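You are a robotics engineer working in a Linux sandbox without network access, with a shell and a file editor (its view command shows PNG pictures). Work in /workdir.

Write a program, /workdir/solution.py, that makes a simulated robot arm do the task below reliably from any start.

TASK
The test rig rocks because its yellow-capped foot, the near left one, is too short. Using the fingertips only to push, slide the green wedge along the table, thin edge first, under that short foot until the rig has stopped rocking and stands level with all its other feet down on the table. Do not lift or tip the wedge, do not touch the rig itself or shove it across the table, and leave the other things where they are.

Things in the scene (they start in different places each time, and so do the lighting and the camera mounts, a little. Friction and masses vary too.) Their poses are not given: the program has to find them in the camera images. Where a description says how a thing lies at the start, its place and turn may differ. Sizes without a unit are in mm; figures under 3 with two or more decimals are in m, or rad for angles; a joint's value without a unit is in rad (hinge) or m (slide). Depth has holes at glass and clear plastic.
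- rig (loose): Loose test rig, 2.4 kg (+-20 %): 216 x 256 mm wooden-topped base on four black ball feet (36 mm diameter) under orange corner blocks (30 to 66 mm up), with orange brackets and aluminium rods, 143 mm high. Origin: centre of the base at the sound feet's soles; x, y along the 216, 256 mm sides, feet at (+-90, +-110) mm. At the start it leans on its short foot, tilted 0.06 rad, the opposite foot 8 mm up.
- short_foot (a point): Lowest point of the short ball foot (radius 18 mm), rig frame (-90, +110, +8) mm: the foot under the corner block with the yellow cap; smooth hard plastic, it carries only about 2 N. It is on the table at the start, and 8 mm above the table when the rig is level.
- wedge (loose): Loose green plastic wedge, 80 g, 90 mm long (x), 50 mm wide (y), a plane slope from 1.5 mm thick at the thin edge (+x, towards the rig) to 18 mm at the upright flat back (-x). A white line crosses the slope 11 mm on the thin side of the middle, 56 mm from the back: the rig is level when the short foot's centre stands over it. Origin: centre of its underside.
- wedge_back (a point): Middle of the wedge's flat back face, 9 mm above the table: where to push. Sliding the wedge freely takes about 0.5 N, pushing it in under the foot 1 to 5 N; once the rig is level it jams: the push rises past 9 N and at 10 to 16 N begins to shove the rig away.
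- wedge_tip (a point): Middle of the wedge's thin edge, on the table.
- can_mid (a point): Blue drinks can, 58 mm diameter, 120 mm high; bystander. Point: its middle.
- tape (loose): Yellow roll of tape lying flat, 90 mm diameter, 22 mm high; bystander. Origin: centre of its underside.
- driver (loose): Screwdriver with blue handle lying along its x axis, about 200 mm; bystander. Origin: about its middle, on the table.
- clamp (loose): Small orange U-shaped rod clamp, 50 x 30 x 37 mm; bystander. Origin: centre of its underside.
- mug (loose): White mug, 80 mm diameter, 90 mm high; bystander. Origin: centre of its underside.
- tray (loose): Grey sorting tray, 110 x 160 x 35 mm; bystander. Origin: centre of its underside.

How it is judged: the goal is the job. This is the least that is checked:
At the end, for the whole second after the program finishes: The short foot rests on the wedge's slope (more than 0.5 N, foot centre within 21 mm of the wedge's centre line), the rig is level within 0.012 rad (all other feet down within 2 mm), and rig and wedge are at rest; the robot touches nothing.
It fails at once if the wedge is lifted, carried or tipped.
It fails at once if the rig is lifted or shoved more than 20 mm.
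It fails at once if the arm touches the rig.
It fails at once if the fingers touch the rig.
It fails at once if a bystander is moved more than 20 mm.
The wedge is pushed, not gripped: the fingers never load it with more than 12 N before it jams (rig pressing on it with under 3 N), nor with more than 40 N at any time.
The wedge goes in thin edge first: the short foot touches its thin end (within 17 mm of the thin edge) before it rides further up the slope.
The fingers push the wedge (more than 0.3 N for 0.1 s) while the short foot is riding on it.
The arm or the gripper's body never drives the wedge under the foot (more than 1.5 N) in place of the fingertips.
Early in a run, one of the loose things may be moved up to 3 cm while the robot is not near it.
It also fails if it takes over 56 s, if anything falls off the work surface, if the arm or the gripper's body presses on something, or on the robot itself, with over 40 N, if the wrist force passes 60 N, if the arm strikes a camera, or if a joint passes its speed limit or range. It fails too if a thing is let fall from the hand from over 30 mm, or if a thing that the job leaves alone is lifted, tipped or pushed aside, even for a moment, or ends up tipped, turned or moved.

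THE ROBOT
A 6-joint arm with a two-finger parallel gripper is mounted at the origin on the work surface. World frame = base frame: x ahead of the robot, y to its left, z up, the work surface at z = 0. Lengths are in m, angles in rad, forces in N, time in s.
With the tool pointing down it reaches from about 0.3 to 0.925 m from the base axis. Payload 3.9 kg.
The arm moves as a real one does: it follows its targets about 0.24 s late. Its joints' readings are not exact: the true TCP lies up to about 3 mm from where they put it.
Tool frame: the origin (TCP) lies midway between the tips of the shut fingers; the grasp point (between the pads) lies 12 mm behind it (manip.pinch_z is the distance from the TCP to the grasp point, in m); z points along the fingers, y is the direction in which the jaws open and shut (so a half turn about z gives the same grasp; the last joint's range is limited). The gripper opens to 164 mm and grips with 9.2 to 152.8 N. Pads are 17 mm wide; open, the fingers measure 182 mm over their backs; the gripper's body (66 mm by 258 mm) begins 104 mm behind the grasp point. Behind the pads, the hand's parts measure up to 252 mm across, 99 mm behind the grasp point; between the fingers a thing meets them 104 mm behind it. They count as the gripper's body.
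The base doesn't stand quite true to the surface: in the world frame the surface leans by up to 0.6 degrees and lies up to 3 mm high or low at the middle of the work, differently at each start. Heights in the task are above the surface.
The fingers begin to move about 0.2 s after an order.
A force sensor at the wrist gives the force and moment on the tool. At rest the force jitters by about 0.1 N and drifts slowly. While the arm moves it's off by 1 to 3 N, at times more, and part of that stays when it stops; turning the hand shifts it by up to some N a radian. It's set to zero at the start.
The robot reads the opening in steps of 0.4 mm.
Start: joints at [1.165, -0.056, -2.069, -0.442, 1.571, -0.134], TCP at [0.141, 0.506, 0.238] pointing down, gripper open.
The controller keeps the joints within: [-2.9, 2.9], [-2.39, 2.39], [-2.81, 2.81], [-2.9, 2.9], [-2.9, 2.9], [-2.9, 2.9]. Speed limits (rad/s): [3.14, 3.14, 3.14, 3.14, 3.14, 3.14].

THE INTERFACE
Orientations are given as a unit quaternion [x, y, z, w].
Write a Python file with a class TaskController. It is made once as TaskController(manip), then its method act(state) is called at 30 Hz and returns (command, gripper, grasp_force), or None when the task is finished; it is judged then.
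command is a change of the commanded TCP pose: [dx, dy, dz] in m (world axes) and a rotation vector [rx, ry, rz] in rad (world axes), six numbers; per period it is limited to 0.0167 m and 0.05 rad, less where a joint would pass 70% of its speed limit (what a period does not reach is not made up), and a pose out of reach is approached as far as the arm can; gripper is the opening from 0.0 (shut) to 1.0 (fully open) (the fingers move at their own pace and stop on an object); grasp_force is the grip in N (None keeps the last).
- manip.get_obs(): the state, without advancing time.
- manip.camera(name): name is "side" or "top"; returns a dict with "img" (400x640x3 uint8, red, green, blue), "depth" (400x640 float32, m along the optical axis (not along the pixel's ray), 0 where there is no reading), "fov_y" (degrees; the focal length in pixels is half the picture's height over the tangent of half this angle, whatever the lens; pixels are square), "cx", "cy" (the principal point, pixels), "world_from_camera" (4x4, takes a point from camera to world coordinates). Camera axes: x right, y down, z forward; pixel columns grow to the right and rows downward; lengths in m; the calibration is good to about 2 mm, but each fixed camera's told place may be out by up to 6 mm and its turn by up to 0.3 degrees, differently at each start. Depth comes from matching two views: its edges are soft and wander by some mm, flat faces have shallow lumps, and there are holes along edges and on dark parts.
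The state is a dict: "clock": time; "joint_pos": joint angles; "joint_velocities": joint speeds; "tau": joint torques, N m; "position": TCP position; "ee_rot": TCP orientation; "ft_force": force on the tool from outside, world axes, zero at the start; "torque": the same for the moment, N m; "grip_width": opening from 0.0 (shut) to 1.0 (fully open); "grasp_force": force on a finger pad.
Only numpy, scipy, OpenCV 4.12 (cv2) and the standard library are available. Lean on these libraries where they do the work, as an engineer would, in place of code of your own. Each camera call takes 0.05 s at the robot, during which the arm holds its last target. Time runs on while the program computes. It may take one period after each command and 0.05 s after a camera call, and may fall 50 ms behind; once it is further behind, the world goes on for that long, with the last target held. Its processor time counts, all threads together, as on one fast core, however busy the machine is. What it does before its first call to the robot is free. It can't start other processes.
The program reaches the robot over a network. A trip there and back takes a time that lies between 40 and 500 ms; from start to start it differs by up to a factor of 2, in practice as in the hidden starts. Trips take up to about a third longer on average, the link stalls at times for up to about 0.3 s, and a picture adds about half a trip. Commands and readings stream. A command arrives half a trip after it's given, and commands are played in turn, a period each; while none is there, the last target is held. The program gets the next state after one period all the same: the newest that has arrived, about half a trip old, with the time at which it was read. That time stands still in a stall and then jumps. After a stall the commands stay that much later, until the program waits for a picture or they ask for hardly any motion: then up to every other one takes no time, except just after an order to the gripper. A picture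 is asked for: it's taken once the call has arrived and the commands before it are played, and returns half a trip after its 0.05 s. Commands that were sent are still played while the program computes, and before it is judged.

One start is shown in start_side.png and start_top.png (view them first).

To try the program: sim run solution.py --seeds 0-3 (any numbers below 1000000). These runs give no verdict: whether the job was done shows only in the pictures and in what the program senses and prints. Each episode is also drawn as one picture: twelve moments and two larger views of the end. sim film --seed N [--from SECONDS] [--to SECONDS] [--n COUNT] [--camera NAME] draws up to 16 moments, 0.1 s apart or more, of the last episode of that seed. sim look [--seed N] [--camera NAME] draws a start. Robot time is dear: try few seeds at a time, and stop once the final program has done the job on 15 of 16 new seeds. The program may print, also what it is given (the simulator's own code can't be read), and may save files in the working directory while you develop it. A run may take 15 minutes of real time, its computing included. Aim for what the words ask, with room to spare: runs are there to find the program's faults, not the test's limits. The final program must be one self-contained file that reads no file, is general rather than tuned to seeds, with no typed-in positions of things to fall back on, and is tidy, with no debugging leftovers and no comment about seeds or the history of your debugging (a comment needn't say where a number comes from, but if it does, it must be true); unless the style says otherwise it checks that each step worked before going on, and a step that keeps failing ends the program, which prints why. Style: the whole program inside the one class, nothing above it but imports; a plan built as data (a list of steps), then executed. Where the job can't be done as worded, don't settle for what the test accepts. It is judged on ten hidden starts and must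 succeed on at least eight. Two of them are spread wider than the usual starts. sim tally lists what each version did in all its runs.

View /workdir/start_side.png

View /workdir/start_top.png

```bash
cd /workdir; ls -la; sim --help; sim run --help; sim look --help; sim film --help; nproc; python3 -c "import matplotlib; print(matplotlib.__version__)"
```

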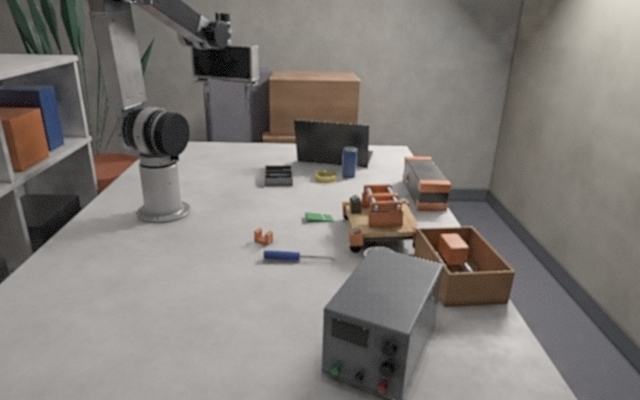

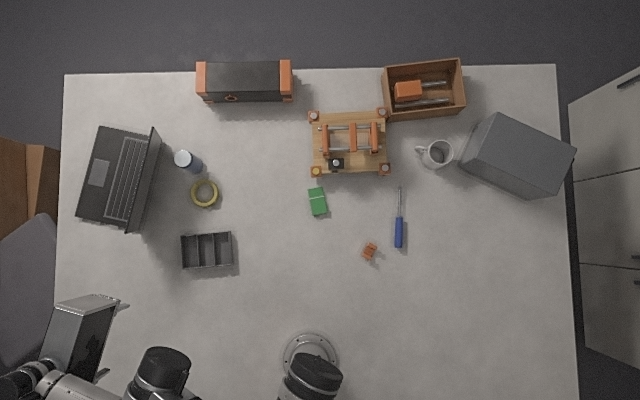

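```text
total 660
drwxr-xr-x  3 agent agent   4096 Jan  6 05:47 .
drwxr-xr-x 23 root  root    4096 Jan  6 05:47 ..
drwxr-xr-x  2 agent agent   4096 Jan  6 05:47 pics
-rw-r--r--  1 agent agent 325228 Jan  1  1970 start_side.png
-rw-r--r--  1 agent agent 333911 Jan  1  1970 start_top.png
usage: sim [-h] {run,look,film,tally} ...

positional arguments:
  {run,look,film,tally}

options:
  -h, --help            show this help message and exit
usage: sim run [-h] [--seeds SEEDS] [--film] program

positional arguments:
  program

options:
  -h, --help     show this help message and exit
  --seeds SEEDS
  --film
usage: sim look [-h] [--seed SEED] [--camera CAMERA]

options:
  -h, --help       show this help message and exit
  --seed SEED
  --camera CAMERA
usage: sim film [-h] [--seed SEED] [--from START] [--to STOP] [--n N]
                [--camera CAMERA]

options:
  -h, --help       show this help message and exit
  --seed SEED
  --from START
  --to STOP
  --n N
  --camera CAMERA
4
Traceback (most recent call last):
  File "<string>", line 1, in <module>
    import matplotlib; print(matplotlib.__version__)
    ^^^^^^^^^^^^^^^^^
ModuleNotFoundError: No module named 'matplotlib'
```

```bash
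cd /workdir; mkdir -p dev data; cat > dev/grab.py <<'E'
import numpy as np, pickle, time, os
class TaskController:
    def __init__(s, manip):
        s.m=manip
        print([a for a in dir(manip) if not a.startswith('_')], manip.pinch_z)
    def act(s, st):
        print(st)
        out=[]
        for n in ['top','side','top','side']:
            out.append((n,s.m.camera(n))); print(s.m.get_obs()['clock'])
        k=len(os.listdir('/workdir/data'))
        pickle.dump((st,out),open('/workdir/data/g%d_%d.pkl'%(k,os.getpid()),'wb'))
        print(k,{a:b for a,b in out[0][1].items() if a not in('img','depth')},{a:b for a,b in out[1][1].items() if a not in('img','depth')})
        return None
E
sim run dev/grab.py --seeds 0-5; ls data pics; sim tally
```

```text
seed 0: ran (2.98 s)
  peaks (forces smoothed over 0.04 s; joint_speed as a share of its limit): {'wrist_N': 0.03, 'joint_speed': 0.0}
  printed:
    ['MotionError', 'camera', 'get_obs', 'pinch_z'] 0.0115
    {'clock': 0.0, 'joint_pos': array([ 1.16477296, -0.0562467 , -2.06949023, -0.44136795,  1.5707996 ,
           -0.13427156]), 'joint_velocities': array([ 5.59580325e-04, -7.92360356e-04, -1.18974873e-03, -6.27159137e-04,
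           -7.96029680e-04, -3.08251285e-05]), 'tau': array([-1.23862829e-02, -3.12412927e+01,  2.94996837e+01, -7.80002506e+00,
           -1.56866576e-03,  5.70904907e-03]), 'position': array([0.14081446, 0.5053613 , 0.23805429]), 'ee_rot': array([ 7.96372716e-01,  6.04805925e-01, -4.70371884e-04,  2.64478207e-04]), 'ft_force': array([0., 0., 0.]), 'torque': array([-5.19305724e-05, -7.30679744e-04,  4.41995776e-04]), 'grasp_force': 0.0, 'grip_width': 0.9994879921979763}
    0.2667
    0.6917
    1.1417
    1.5667
    2 {'fov_y': 54.96394361857763, 'cx': 313.7030172092414, 'cy': 200.26126189390914, 'world_from_camera': array([[-0.00734448, -0.99508172,  0.09878477,  0.40948952],
           [-0.99996604,  0.00767788,  0.00299526, -0.05263014],
           [-0.00373899, -0.09875942, -0.99510431,  1.27418779],
           [ 0.        ,  0.        ,  0.        ,  1.        ]])} {'fov_y': 46.56704934578878, 'cx': 318.69961648903416, 'cy': 198.8139057850914, 'world_from_camera': array([[ 0.99943088, -0.00391157,  0.0335056 ,  0.48160898],
           [-0.03260295, -0.36695879,  0.92966569, -1.42369341],
           [ 0.00865872, -0.93022898, -0.36687747,  0.61276461],
           [ 0.        ,  0.        ,  0.        ,  1.        ]])}
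seed 1: ran (2.74 s)
  peaks (forces smoothed over 0.04 s; joint_speed as a share of its limit): {'wrist_N': 0.04, 'joint_speed': 0.0}
  printed:
    ['MotionError', 'camera', 'get_obs', 'pinch_z'] 0.0115
    {'clock': 0.0, 'joint_pos': array([ 1.16480881, -0.0562119 , -2.06953897, -0.44139974,  1.57081122,
           -0.13418369]), 'joint_velocities': array([-6.70879510e-05, -3.43596023e-04, -9.56817769e-04,  1.37852836e-04,
            1.25477677e-03,  1.13172550e-03]), 'tau': array([-2.20345024e-01, -3.08971125e+01,  2.96230085e+01, -7.82476313e+00,
           -1.20847422e-03,  1.31441555e-02]), 'position': array([0.14078762, 0.50535504, 0.23801677]), 'ee_rot': array([ 7.96388435e-01,  6.04785202e-01, -4.95733052e-04,  2.72201605e-04]), 'ft_force': array([0., 0., 0.]), 'torque': array([0.00846899, 0.00564567, 0.00319121]), 'grasp_force': 0.0, 'grip_width': 0.9994879921979763}
    0.25
    0.5917
    0.9583
    1.3417
    1 {'fov_y': 54.96394361857763, 'cx': 313.7030172092414, 'cy': 200.26126189390914, 'world_from_camera': array([[-2.01093024e-02, -9.94826122e-01,  9.95821417e-02,
             4.02474754e-01],
           [-9.99794840e-01,  2.02510990e-02,  4.13182438e-04,
            -3.42564224e-02],
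           [-2.42769250e-03, -9.95534026e-02, -9.95029259e-01,
             1.29351906e+00],
           [ 0.00000000e+00,  0.00000000e+00,  0.00000000e+00,
             1.00000000e+00]])} {'fov_y': 46.56704934578878, 'cx': 318.69961648903416, 'cy': 198.8139057850914, 'world_from_camera': array([[ 0.99834489, -0.04930707,  0.02960234,  0.48631099],
           [-0.04625427, -0.3825219 ,  0.92278792, -1.40558551],
           [-0.03417642, -0.92262983, -0.38416945,  0.6331395 ],
           [ 0.        ,  0.        ,  0.        ,  1.        ]])}
seed 2: ran (3.74 s)
  peaks (forces smoothed over 0.04 s; joint_speed as a share of its limit): {'wrist_N': 0.04, 'joint_speed': 0.0}
  printed:
    ['MotionError', 'camera', 'get_obs', 'pinch_z'] 0.0115
    {'clock': 0.0, 'joint_pos': array([ 1.16485057, -0.05596267, -2.069514  , -0.44137259,  1.57077254,
           -0.13415651]), 'joint_velocities': array([-4.63269726e-04, -5.44514317e-04,  6.69219088e-05,  3.90631873e-04,
            9.82560761e-04, -1.14561714e-03]), 'tau': array([ 3.81553819e-02, -2.66902146e+01,  2.94674220e+01, -7.79230774e+00,
            3.45232339e-03, -1.01819239e-02]), 'position': array([0.14077511, 0.505351  , 0.23789474]), 'ee_rot': array([ 7.96383957e-01,  6.04790968e-01, -5.95574325e-04,  3.51002565e-04]), 'ft_force': array([0., 0., 0.]), 'torque': array([-0.00013001,  0.00123036,  0.00092781]), 'grasp_force': 0.0, 'grip_width': 0.9994879921979763}
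    0.4083
    1.0167
    1.6417
    2.25
    3 {'fov_y': 54.96394361857763, 'cx': 313.7030172092414, 'cy': 200.26126189390914, 'world_from_camera': array([[ 0.01452525, -0.99430425,  0.10558447,  0.40090997],
           [-0.99973417, -0.01633268, -0.0162738 , -0.02701266],
           [ 0.01790558, -0.10532002, -0.99427717,  1.29722208],
           [ 0.        ,  0.        ,  0.        ,  1.        ]])} {'fov_y': 46.56704934578878, 'cx': 318.69961648903416, 'cy': 198.8139057850914, 'world_from_camera': array([[ 0.99907905, -0.00260274,  0.04282851,  0.47620556],
           [-0.04040081, -0.39323583,  0.91854959, -1.40650147],
           [ 0.01445096, -0.91943396, -0.39297883,  0.64380119],
           [ 0.        ,  0.        ,  0.        ,  1.        ]])}
seed 3: ran (2.9 s)
  peaks (forces smoothed over 0.04 s; joint_speed as a share of its limit): {'wrist_N': 0.04, 'joint_speed': 0.0}
  printed:
    ['MotionError', 'camera', 'get_obs', 'pinch_z'] 0.0115
    {'clock': 0.0, 'joint_pos': array([ 1.164815  , -0.05622226, -2.06954768, -0.44137518,  1.57084966,
           -0.13420103]), 'joint_velocities': array([-7.26103310e-04, -9.27390274e-06,  1.39139356e-05,  8.80739728e-05,
            4.01631456e-04, -9.23812627e-04]), 'tau': array([ 2.64512002e-01, -3.13565917e+01,  2.94735792e+01, -7.77951980e+00,
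            3.79829873e-02, -1.89295986e-03]), 'position': array([0.14076932, 0.50535033, 0.23801197]), 'ee_rot': array([ 7.96381322e-01,  6.04794558e-01, -5.15170935e-04,  2.61120453e-04]), 'ft_force': array([0., 0., 0.]), 'torque': array([-0.00666717,  0.00104426,  0.00508255]), 'grasp_force': 0.0, 'grip_width': 0.9994879921979763}
    0.2917
    0.675
    1.075
    1.4917
    0 {'fov_y': 54.96394361857763, 'cx': 313.7030172092414, 'cy': 200.26126189390914, 'world_from_camera': array([[ 0.02345885, -0.9961039 ,  0.08500996,  0.40334816],
           [-0.99967254, -0.02250316,  0.01218305, -0.03854217],
           [-0.01022259, -0.08526793, -0.99630562,  1.295372  ],
           [ 0.        ,  0.        ,  0.        ,  1.        ]])} {'fov_y': 46.56704934578878, 'cx': 318.69961648903416, 'cy': 198.8139057850914, 'world_from_camera': array([[ 0.99906073,  0.00368192,  0.04317534,  0.45494807],
           [-0.03867971, -0.37337379,  0.92687426, -1.39817612],
           [ 0.01953322, -0.92767368, -0.37288068,  0.61158269],
           [ 0.        ,  0.        ,  0.        ,  1.        ]])}
seed 4: ran (3.66 s)
  peaks (forces smoothed over 0.04 s; joint_speed as a share of its limit): {'wrist_N': 0.05, 'joint_speed': 0.0}
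  printed:
    ['MotionError', 'camera', 'get_obs', 'pinch_z'] 0.0115
    {'clock': 0.0, 'joint_pos': array([ 1.16481599, -0.05621119, -2.06894269, -0.4413431 ,  1.57081713,
           -0.13420321]), 'joint_velocities': array([-0.0002027 , -0.00021933, -0.00066712, -0.00133724, -0.00083726,
            0.00036837]), 'tau': array([-1.55810042e-01, -3.09215909e+01,  3.33124024e+01, -7.82804602e+00,
           -2.00204388e-02, -7.75692934e-03]), 'position': array([0.14088326, 0.50559156, 0.23832804]), 'ee_rot': array([ 7.96380453e-01,  6.04795905e-01, -2.62723961e-04,  1.36837109e-04]), 'ft_force': array([0., 0., 0.]), 'torque': array([ 0.0011827 , -0.00221205,  0.01035131]), 'grasp_force': 0.0, 'grip_width': 0.9994879921979763}
    0.4417
    0.9667
    1.6
    2.1417
    5 {'fov_y': 54.96394361857763, 'cx': 313.7030172092414, 'cy': 200.26126189390914, 'world_from_camera': array([[ 0.01192576, -0.99442319,  0.10478686,  0.40044802],
           [-0.99985748, -0.01060686,  0.01313474, -0.04577791],
           [-0.01195003, -0.10492857, -0.99440796,  1.29974734],
           [ 0.        ,  0.        ,  0.        ,  1.        ]])} {'fov_y': 46.56704934578878, 'cx': 318.69961648903416, 'cy': 198.8139057850914, 'world_from_camera': array([[ 9.99985194e-01, -5.35719686e-03,  9.55354554e-04,
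             5.00528958e-01],
           [-2.93643285e-03, -3.83419334e-01,  9.23569700e-01,
            -1.43192749e+00],
           [-4.58144330e-03, -9.23558831e-01, -3.83429388e-01,
             6.52328031e-01],
           [ 0.00000000e+00,  0.00000000e+00,  0.00000000e+00,
             1.00000000e+00]])}
seed 5: ran (3.43 s)
  peaks (forces smoothed over 0.04 s; joint_speed as a share of its limit): {'wrist_N': 0.03, 'joint_speed': 0.0}
  printed:
    ['MotionError', 'camera', 'get_obs', 'pinch_z'] 0.0115
    {'clock': 0.0, 'joint_pos': array([ 1.16482145, -0.05625133, -2.06953268, -0.44142585,  1.570823  ,
           -0.13424499]), 'joint_velocities': array([ 0.00053046,  0.00091019, -0.00013589, -0.00070326,  0.0002166 ,
            0.00011155]), 'tau': array([-2.11815426e-02, -3.14255003e+01,  2.94444098e+01, -7.77901866e+00,
           -2.03933994e-02,  6.59257422e-03]), 'position': array([0.14078277, 0.5053695 , 0.23804649]), 'ee_rot': array([ 7.96366092e-01,  6.04814655e-01, -4.67394205e-04,  2.49369364e-04]), 'ft_force': array([0., 0., 0.]), 'torque': array([-0.009962  , -0.00350375, -0.0008499 ]), 'grasp_force': 0.0, 'grip_width': 0.9994879921979763}
    0.4917
    0.9667
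    1.4833
    1.975
    4 {'fov_y': 54.96394361857763, 'cx': 313.7030172092414, 'cy': 200.26126189390914, 'world_from_camera': array([[-0.0161722 , -0.99541334,  0.09429078,  0.40195393],
           [-0.99984024,  0.01538162, -0.0091053 , -0.03414934],
           [ 0.00761319, -0.09442297, -0.99550306,  1.2829054 ],
           [ 0.        ,  0.        ,  0.        ,  1.        ]])} {'fov_y': 46.56704934578878, 'cx': 318.69961648903416, 'cy': 198.8139057850914, 'world_from_camera': array([[ 0.99852527, -0.0400912 ,  0.03660568,  0.46421304],
           [-0.04863629, -0.36103439,  0.93128335, -1.41466593],
           [-0.02412035, -0.93169033, -0.36245185,  0.62497848],
           [ 0.        ,  0.        ,  0.        ,  1.        ]])}
6 run
data:
g0_874.pkl
g1_867.pkl
g2_864.pkl
g3_868.pkl
g4_1622.pkl
g5_1619.pkl

pics:
version 1, dev/grab.py: 6 runs, on seeds 0-5; peak wrist force 0 N, highest fall 0 mm, largest shift of a thing to be left alone 0 mm
The program as it stands hasn't run.
```

```bash
cd /workdir; cat > dev/v.py <<'E'
import pickle,glob,cv2,numpy as np
T=[];S=[];D=[];F=[]
for f in sorted(glob.glob('data/g*.pkl')):
    st,o=pickle.load(open(f,'rb'))
    t=o[0][1];s=o[1][1]
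    F.append(t['img'][...,::-1])
    T.append(cv2.resize(t['img'][90:260,260:430,::-1],None,fx=3.5,fy=3.5,interpolation=cv2.INTER_CUBIC))
    S.append(cv2.resize(s['img'][160:280,270:440,::-1],None,fx=3.5,fy=3.5,interpolation=cv2.INTER_CUBIC))
    h,w=t['depth'].shape;fo=h/2/np.tan(np.radians(t['fov_y']/2));v,u=np.mgrid[:h,:w]
    P=np.stack([(u-t['cx'])/fo*t['depth'],(v-t['cy'])/fo*t['depth'],t['depth']],-1)@t['world_from_camera'][:3,:3].T+t['world_from_camera'][:3,3]
    z=np.clip((P[...,2]+.01)/.08*255,0,255).astype(np.uint8);c=cv2.applyColorMap(z,cv2.COLORMAP_TURBO);c[t['depth']==0]=0
    D.append(cv2.resize(c[90:260,260:430],None,fx=3.5,fy=3.5,interpolation=cv2.INTER_NEAREST))
for n,L in zip('TSDF',[T,S,D,F]): cv2.imwrite('dev/%s.png'%n,np.vstack([np.hstack(L[:3]),np.hstack(L[3:6])]))
E
python3 dev/v.py
```

View /workdir/dev/T.png

View /workdir/dev/S.png

View /workdir/dev/D.png

View /workdir/dev/F.png

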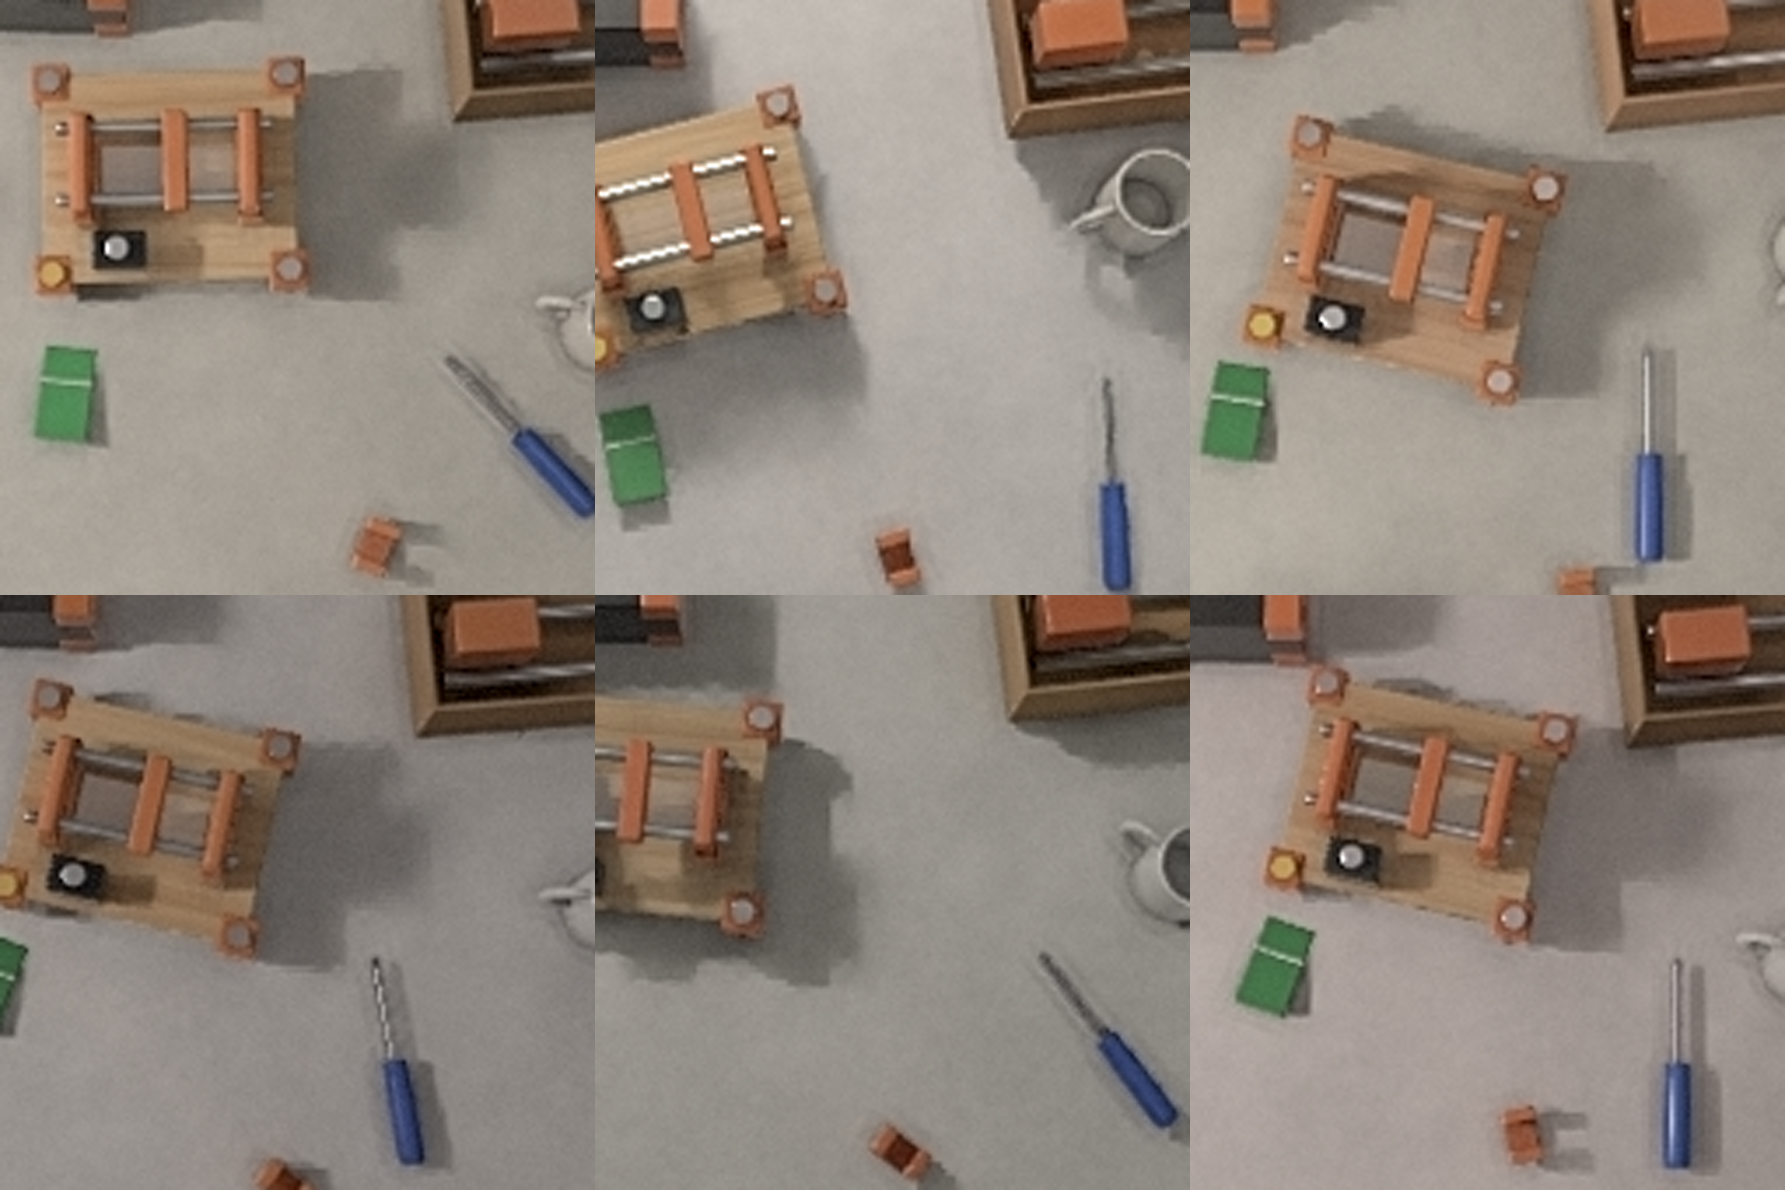

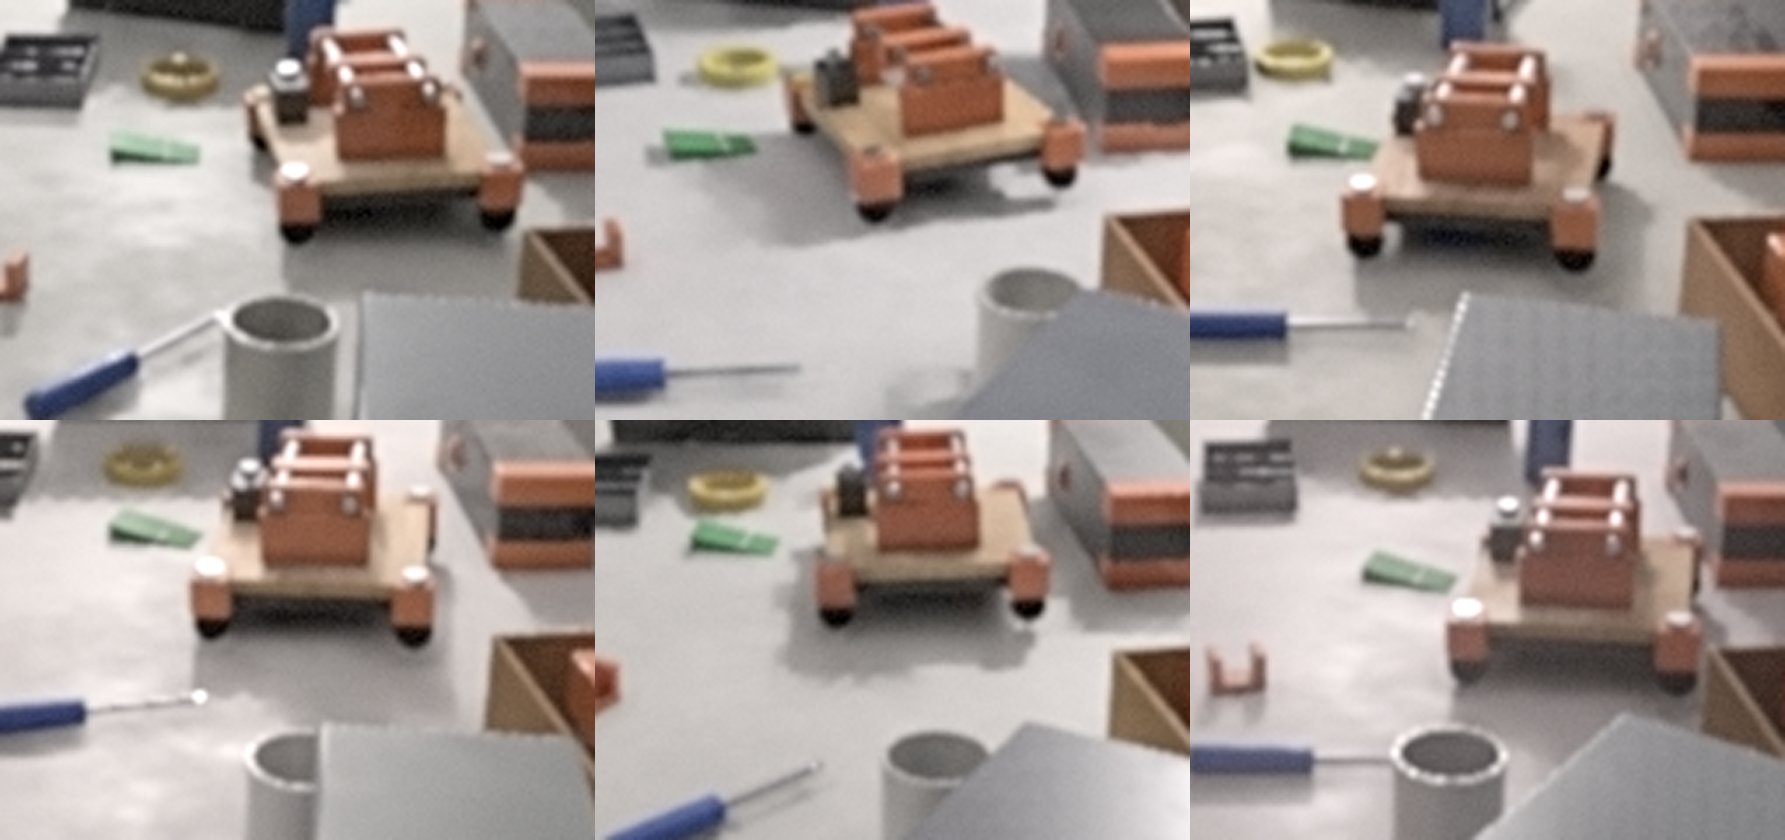

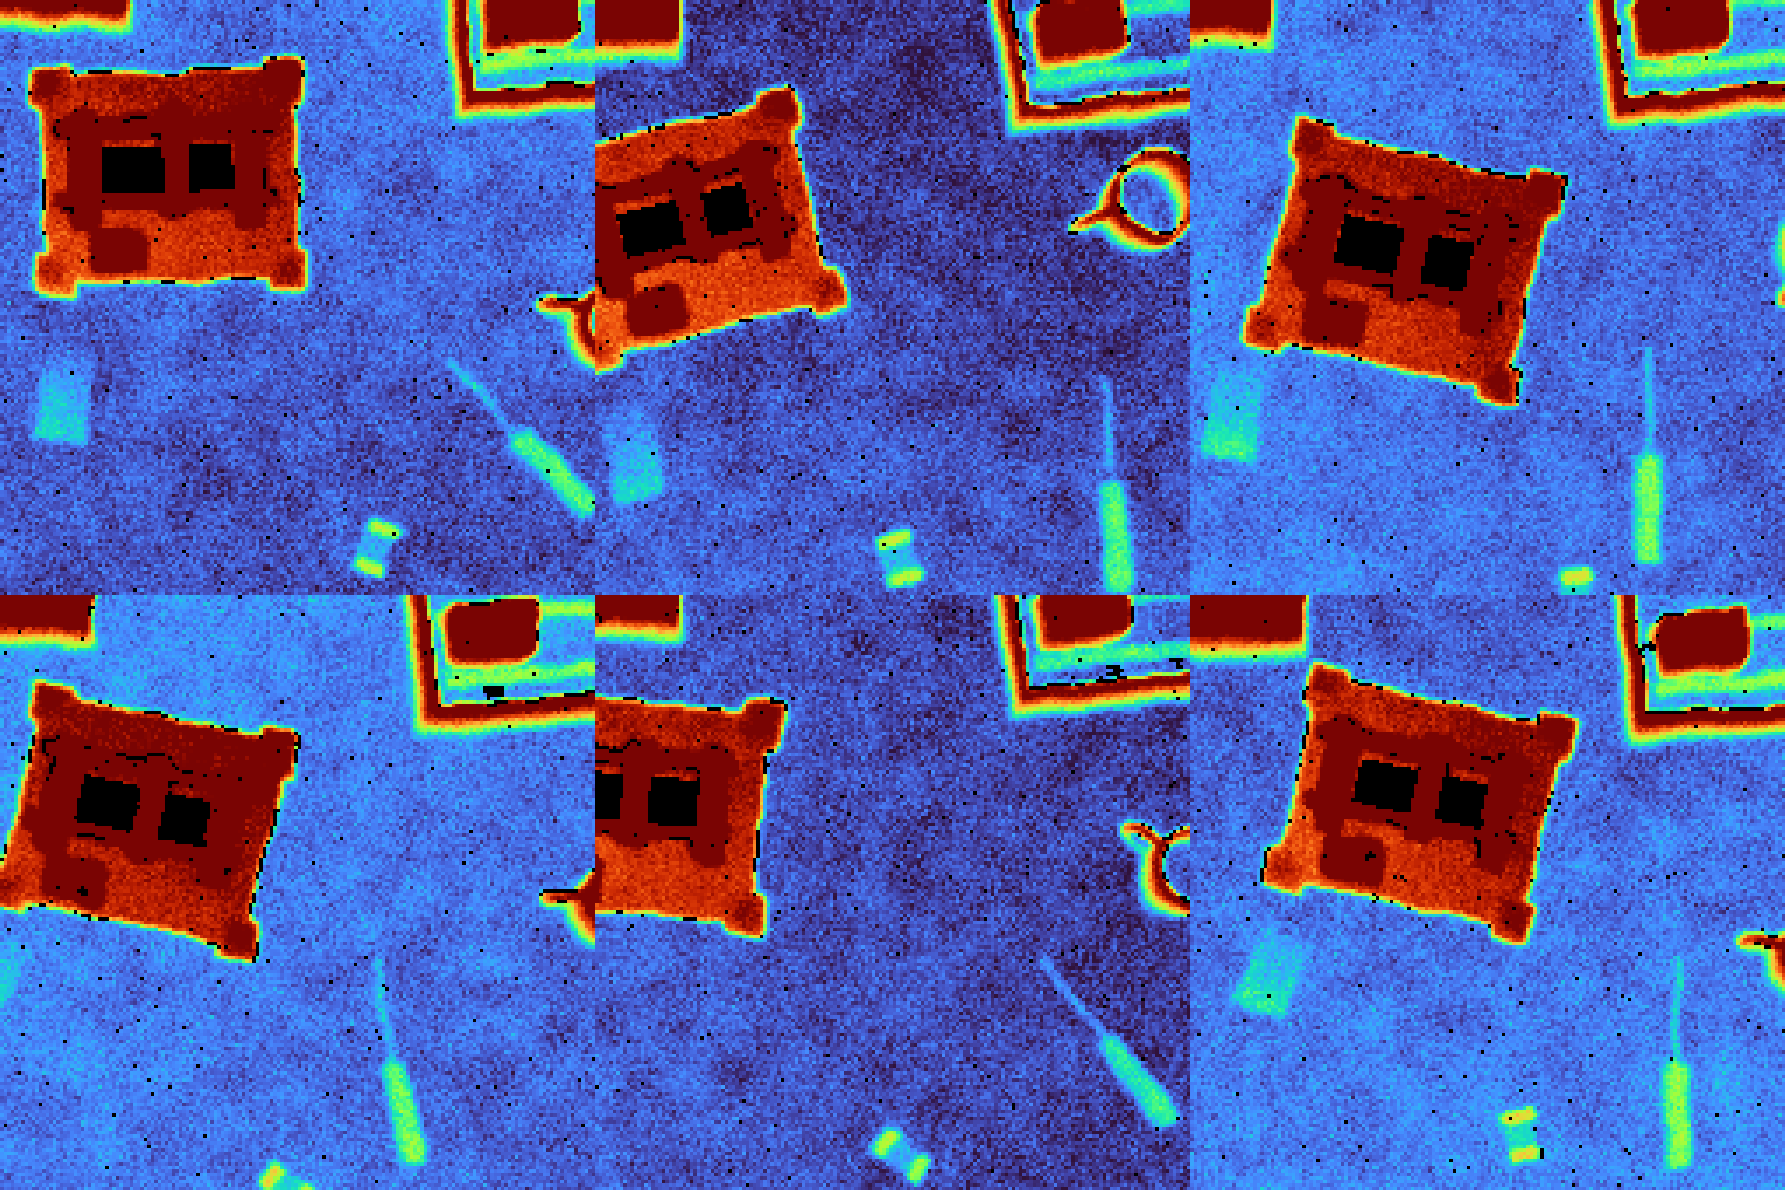

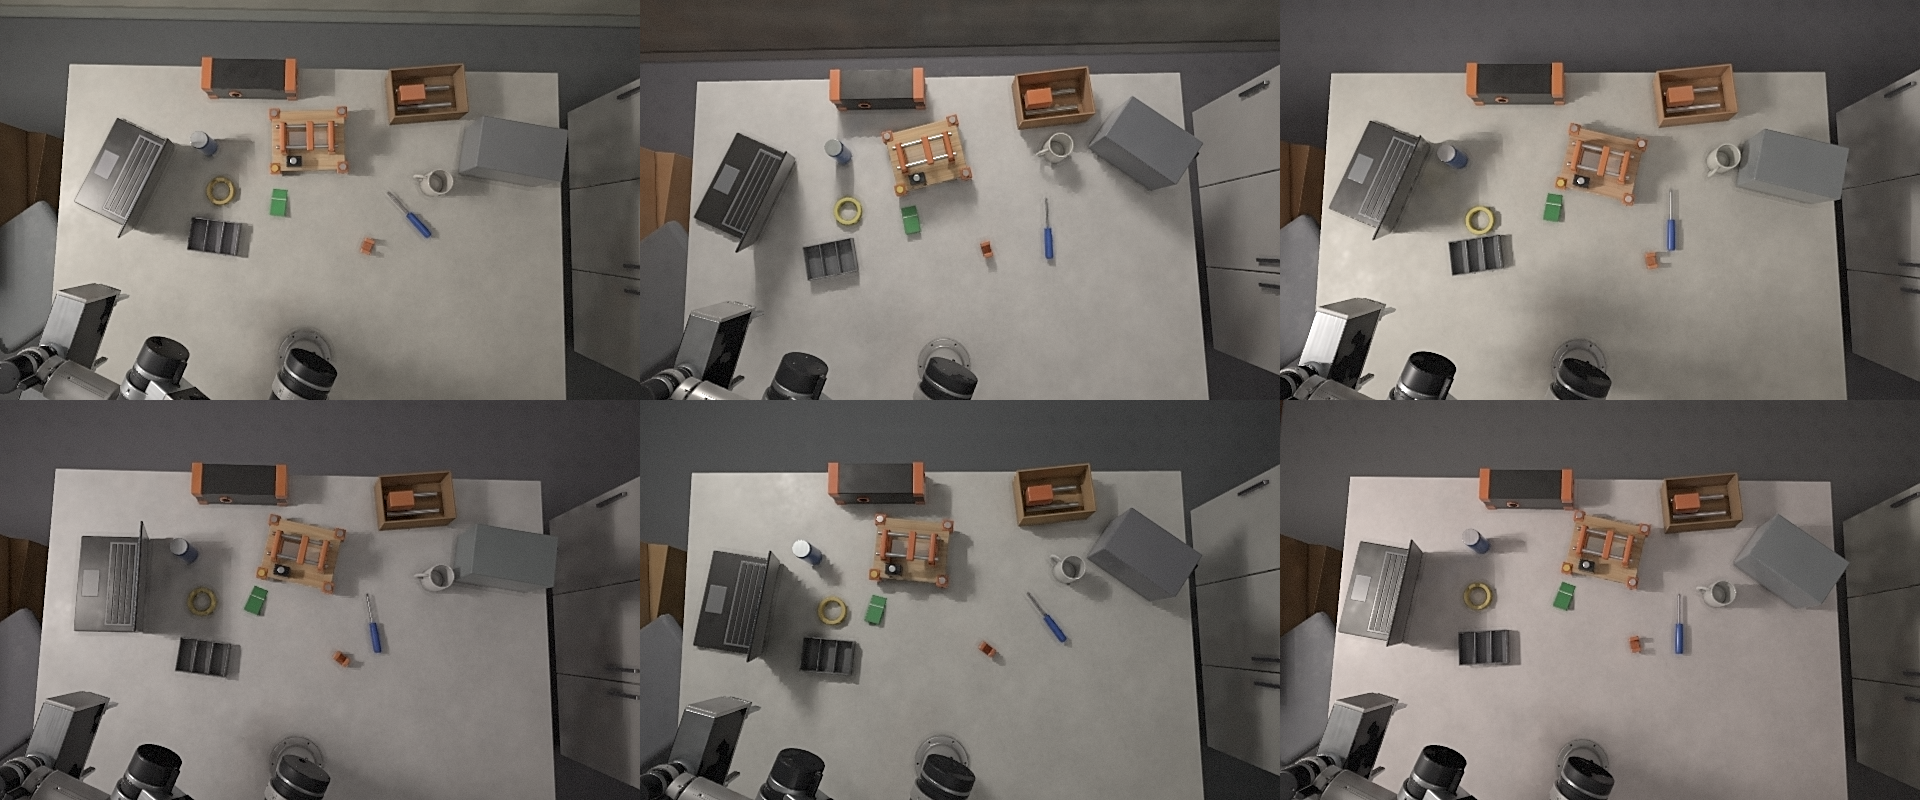

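```bash
cd /workdir; time sim look --seed 10 --camera top; for s in $(seq 11 33); do sim look --seed $s --camera top >/dev/null; done; ls pics; python3 -c "
import cv2,glob
print(cv2.imread(sorted(glob.glob('pics/*'))[0]).shape)"
```

```text
picture: /workdir/pics/look_1.png
look_1.png
look_10.png
look_11.png
look_12.png
look_13.png
look_14.png
look_15.png
look_16.png
look_17.png
look_18.png
look_19.png
look_2.png
look_20.png
look_21.png
look_22.png
look_23.png
look_24.png
look_3.png
look_4.png
look_5.png
look_6.png
look_7.png
look_8.png
look_9.png
(400, 640, 3)

real	0m1.881s
user	0m0.031s
sys	0m0.024s
```

```bash
cd /workdir; python3 -c "
import cv2,numpy as np
L=[cv2.resize(cv2.imread('pics/look_%d.png'%i)[90:280,180:400],None,fx=1.5,fy=1.5,interpolation=cv2.INTER_CUBIC) for i in range(1,25)]
cv2.imwrite('dev/L.png',np.vstack([np.hstack(L[i:i+6]) for i in range(0,24,6)]))"
```

View /workdir/dev/L.png

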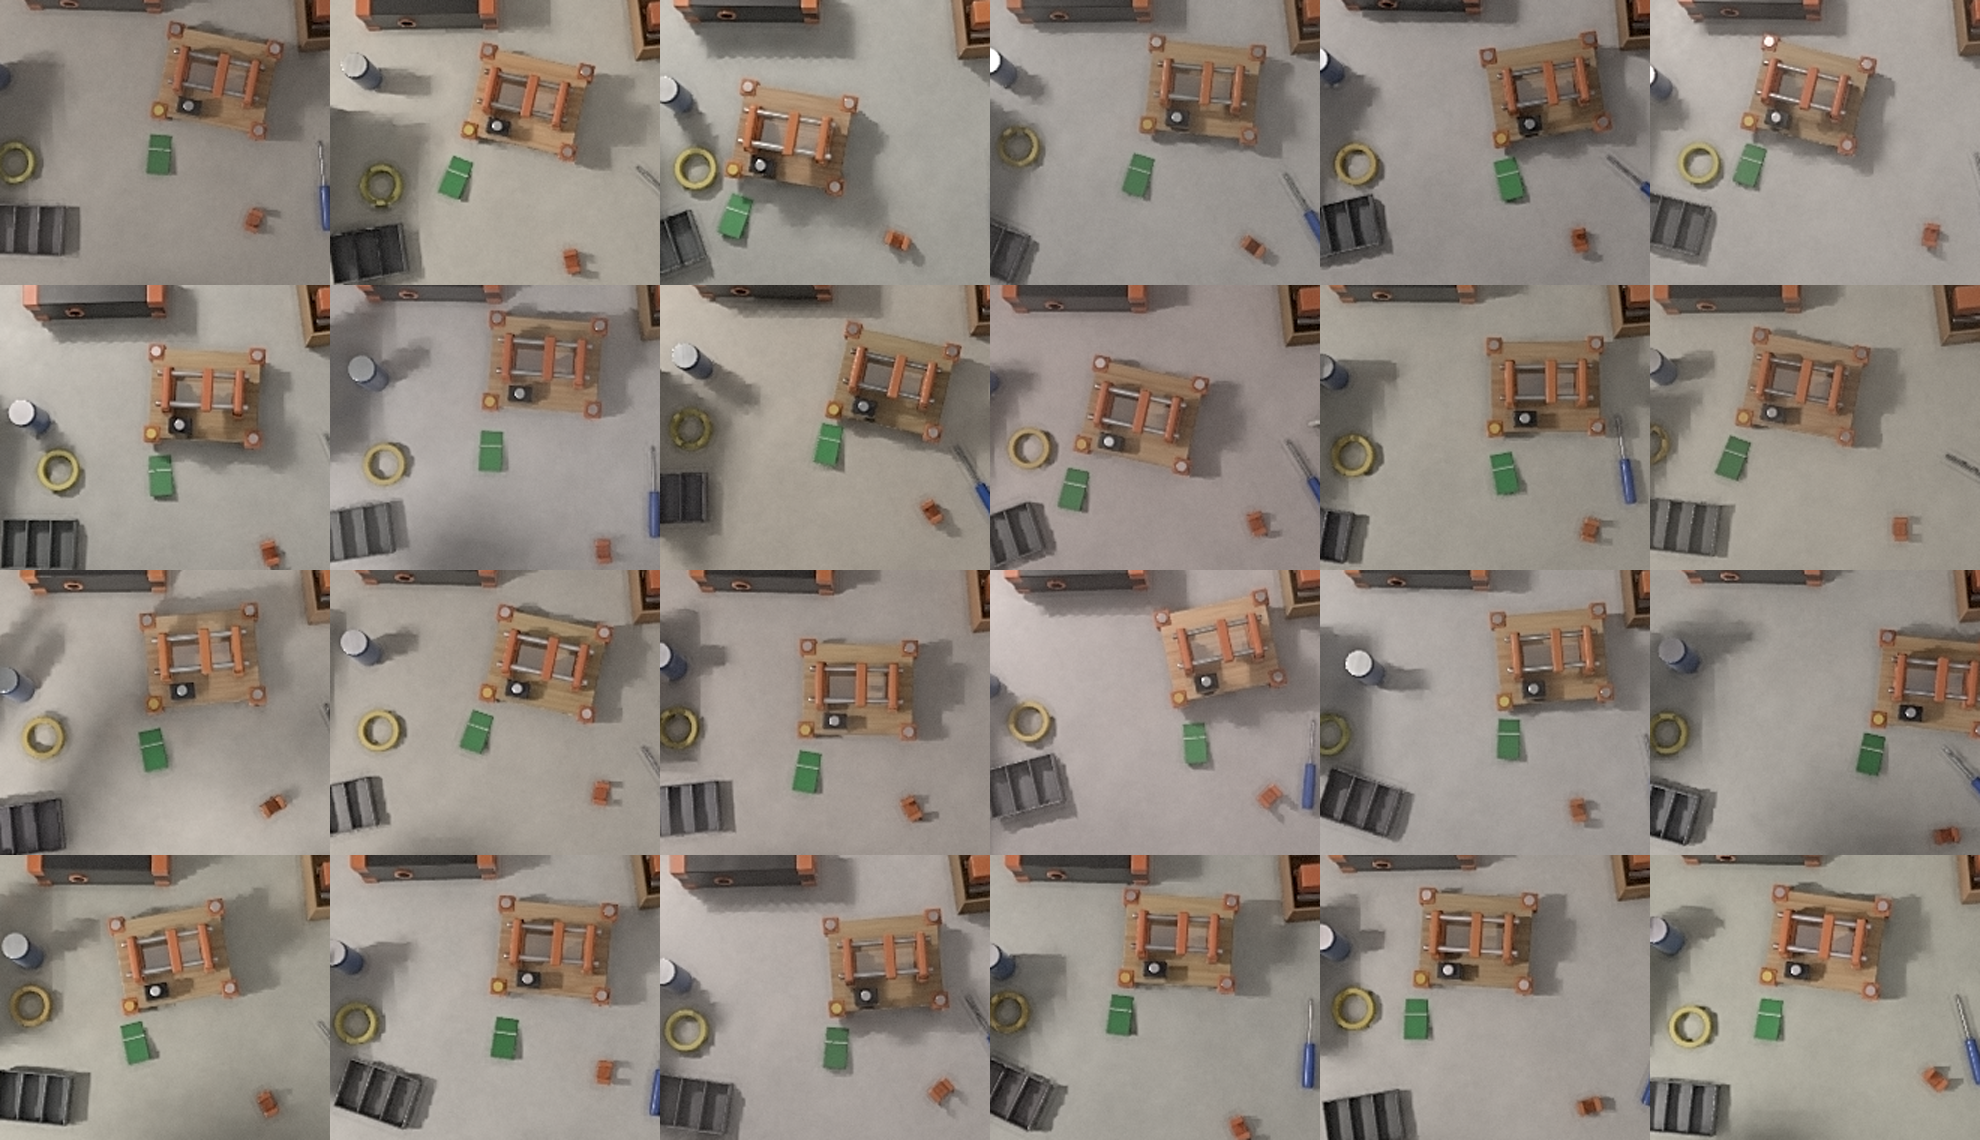

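```bash
cd /workdir; cat > dev/c.py <<'E'
import pickle,glob,cv2,numpy as np
L=[]
for f in sorted(glob.glob('data/g*.pkl')):
    st,o=pickle.load(open(f,'rb'))
    t=o[0][1];im=t['img'].astype(np.float32)
    r,g,b=im.transpose(2,0,1);s=r+g+b+1
    gr=(g-(r+b)/2)/s
    ye=(np.minimum(r,g)-b)/s
    sat=(r-b)/s
    row=[t['img'][...,::-1]]+[cv2.applyColorMap(np.clip(x/m*255,0,255).astype(np.uint8),cv2.COLORMAP_TURBO) for x,m in((gr,.4),(ye,.4),(sat,.5))]
    L.append(np.vstack([cv2.resize(x[100:230,225:365],None,fx=2.3,fy=2.3,interpolation=cv2.INTER_NEAREST) for x in row]))
cv2.imwrite('dev/C.png',np.hstack(L))
E
python3 dev/c.py
```

View /workdir/dev/C.png

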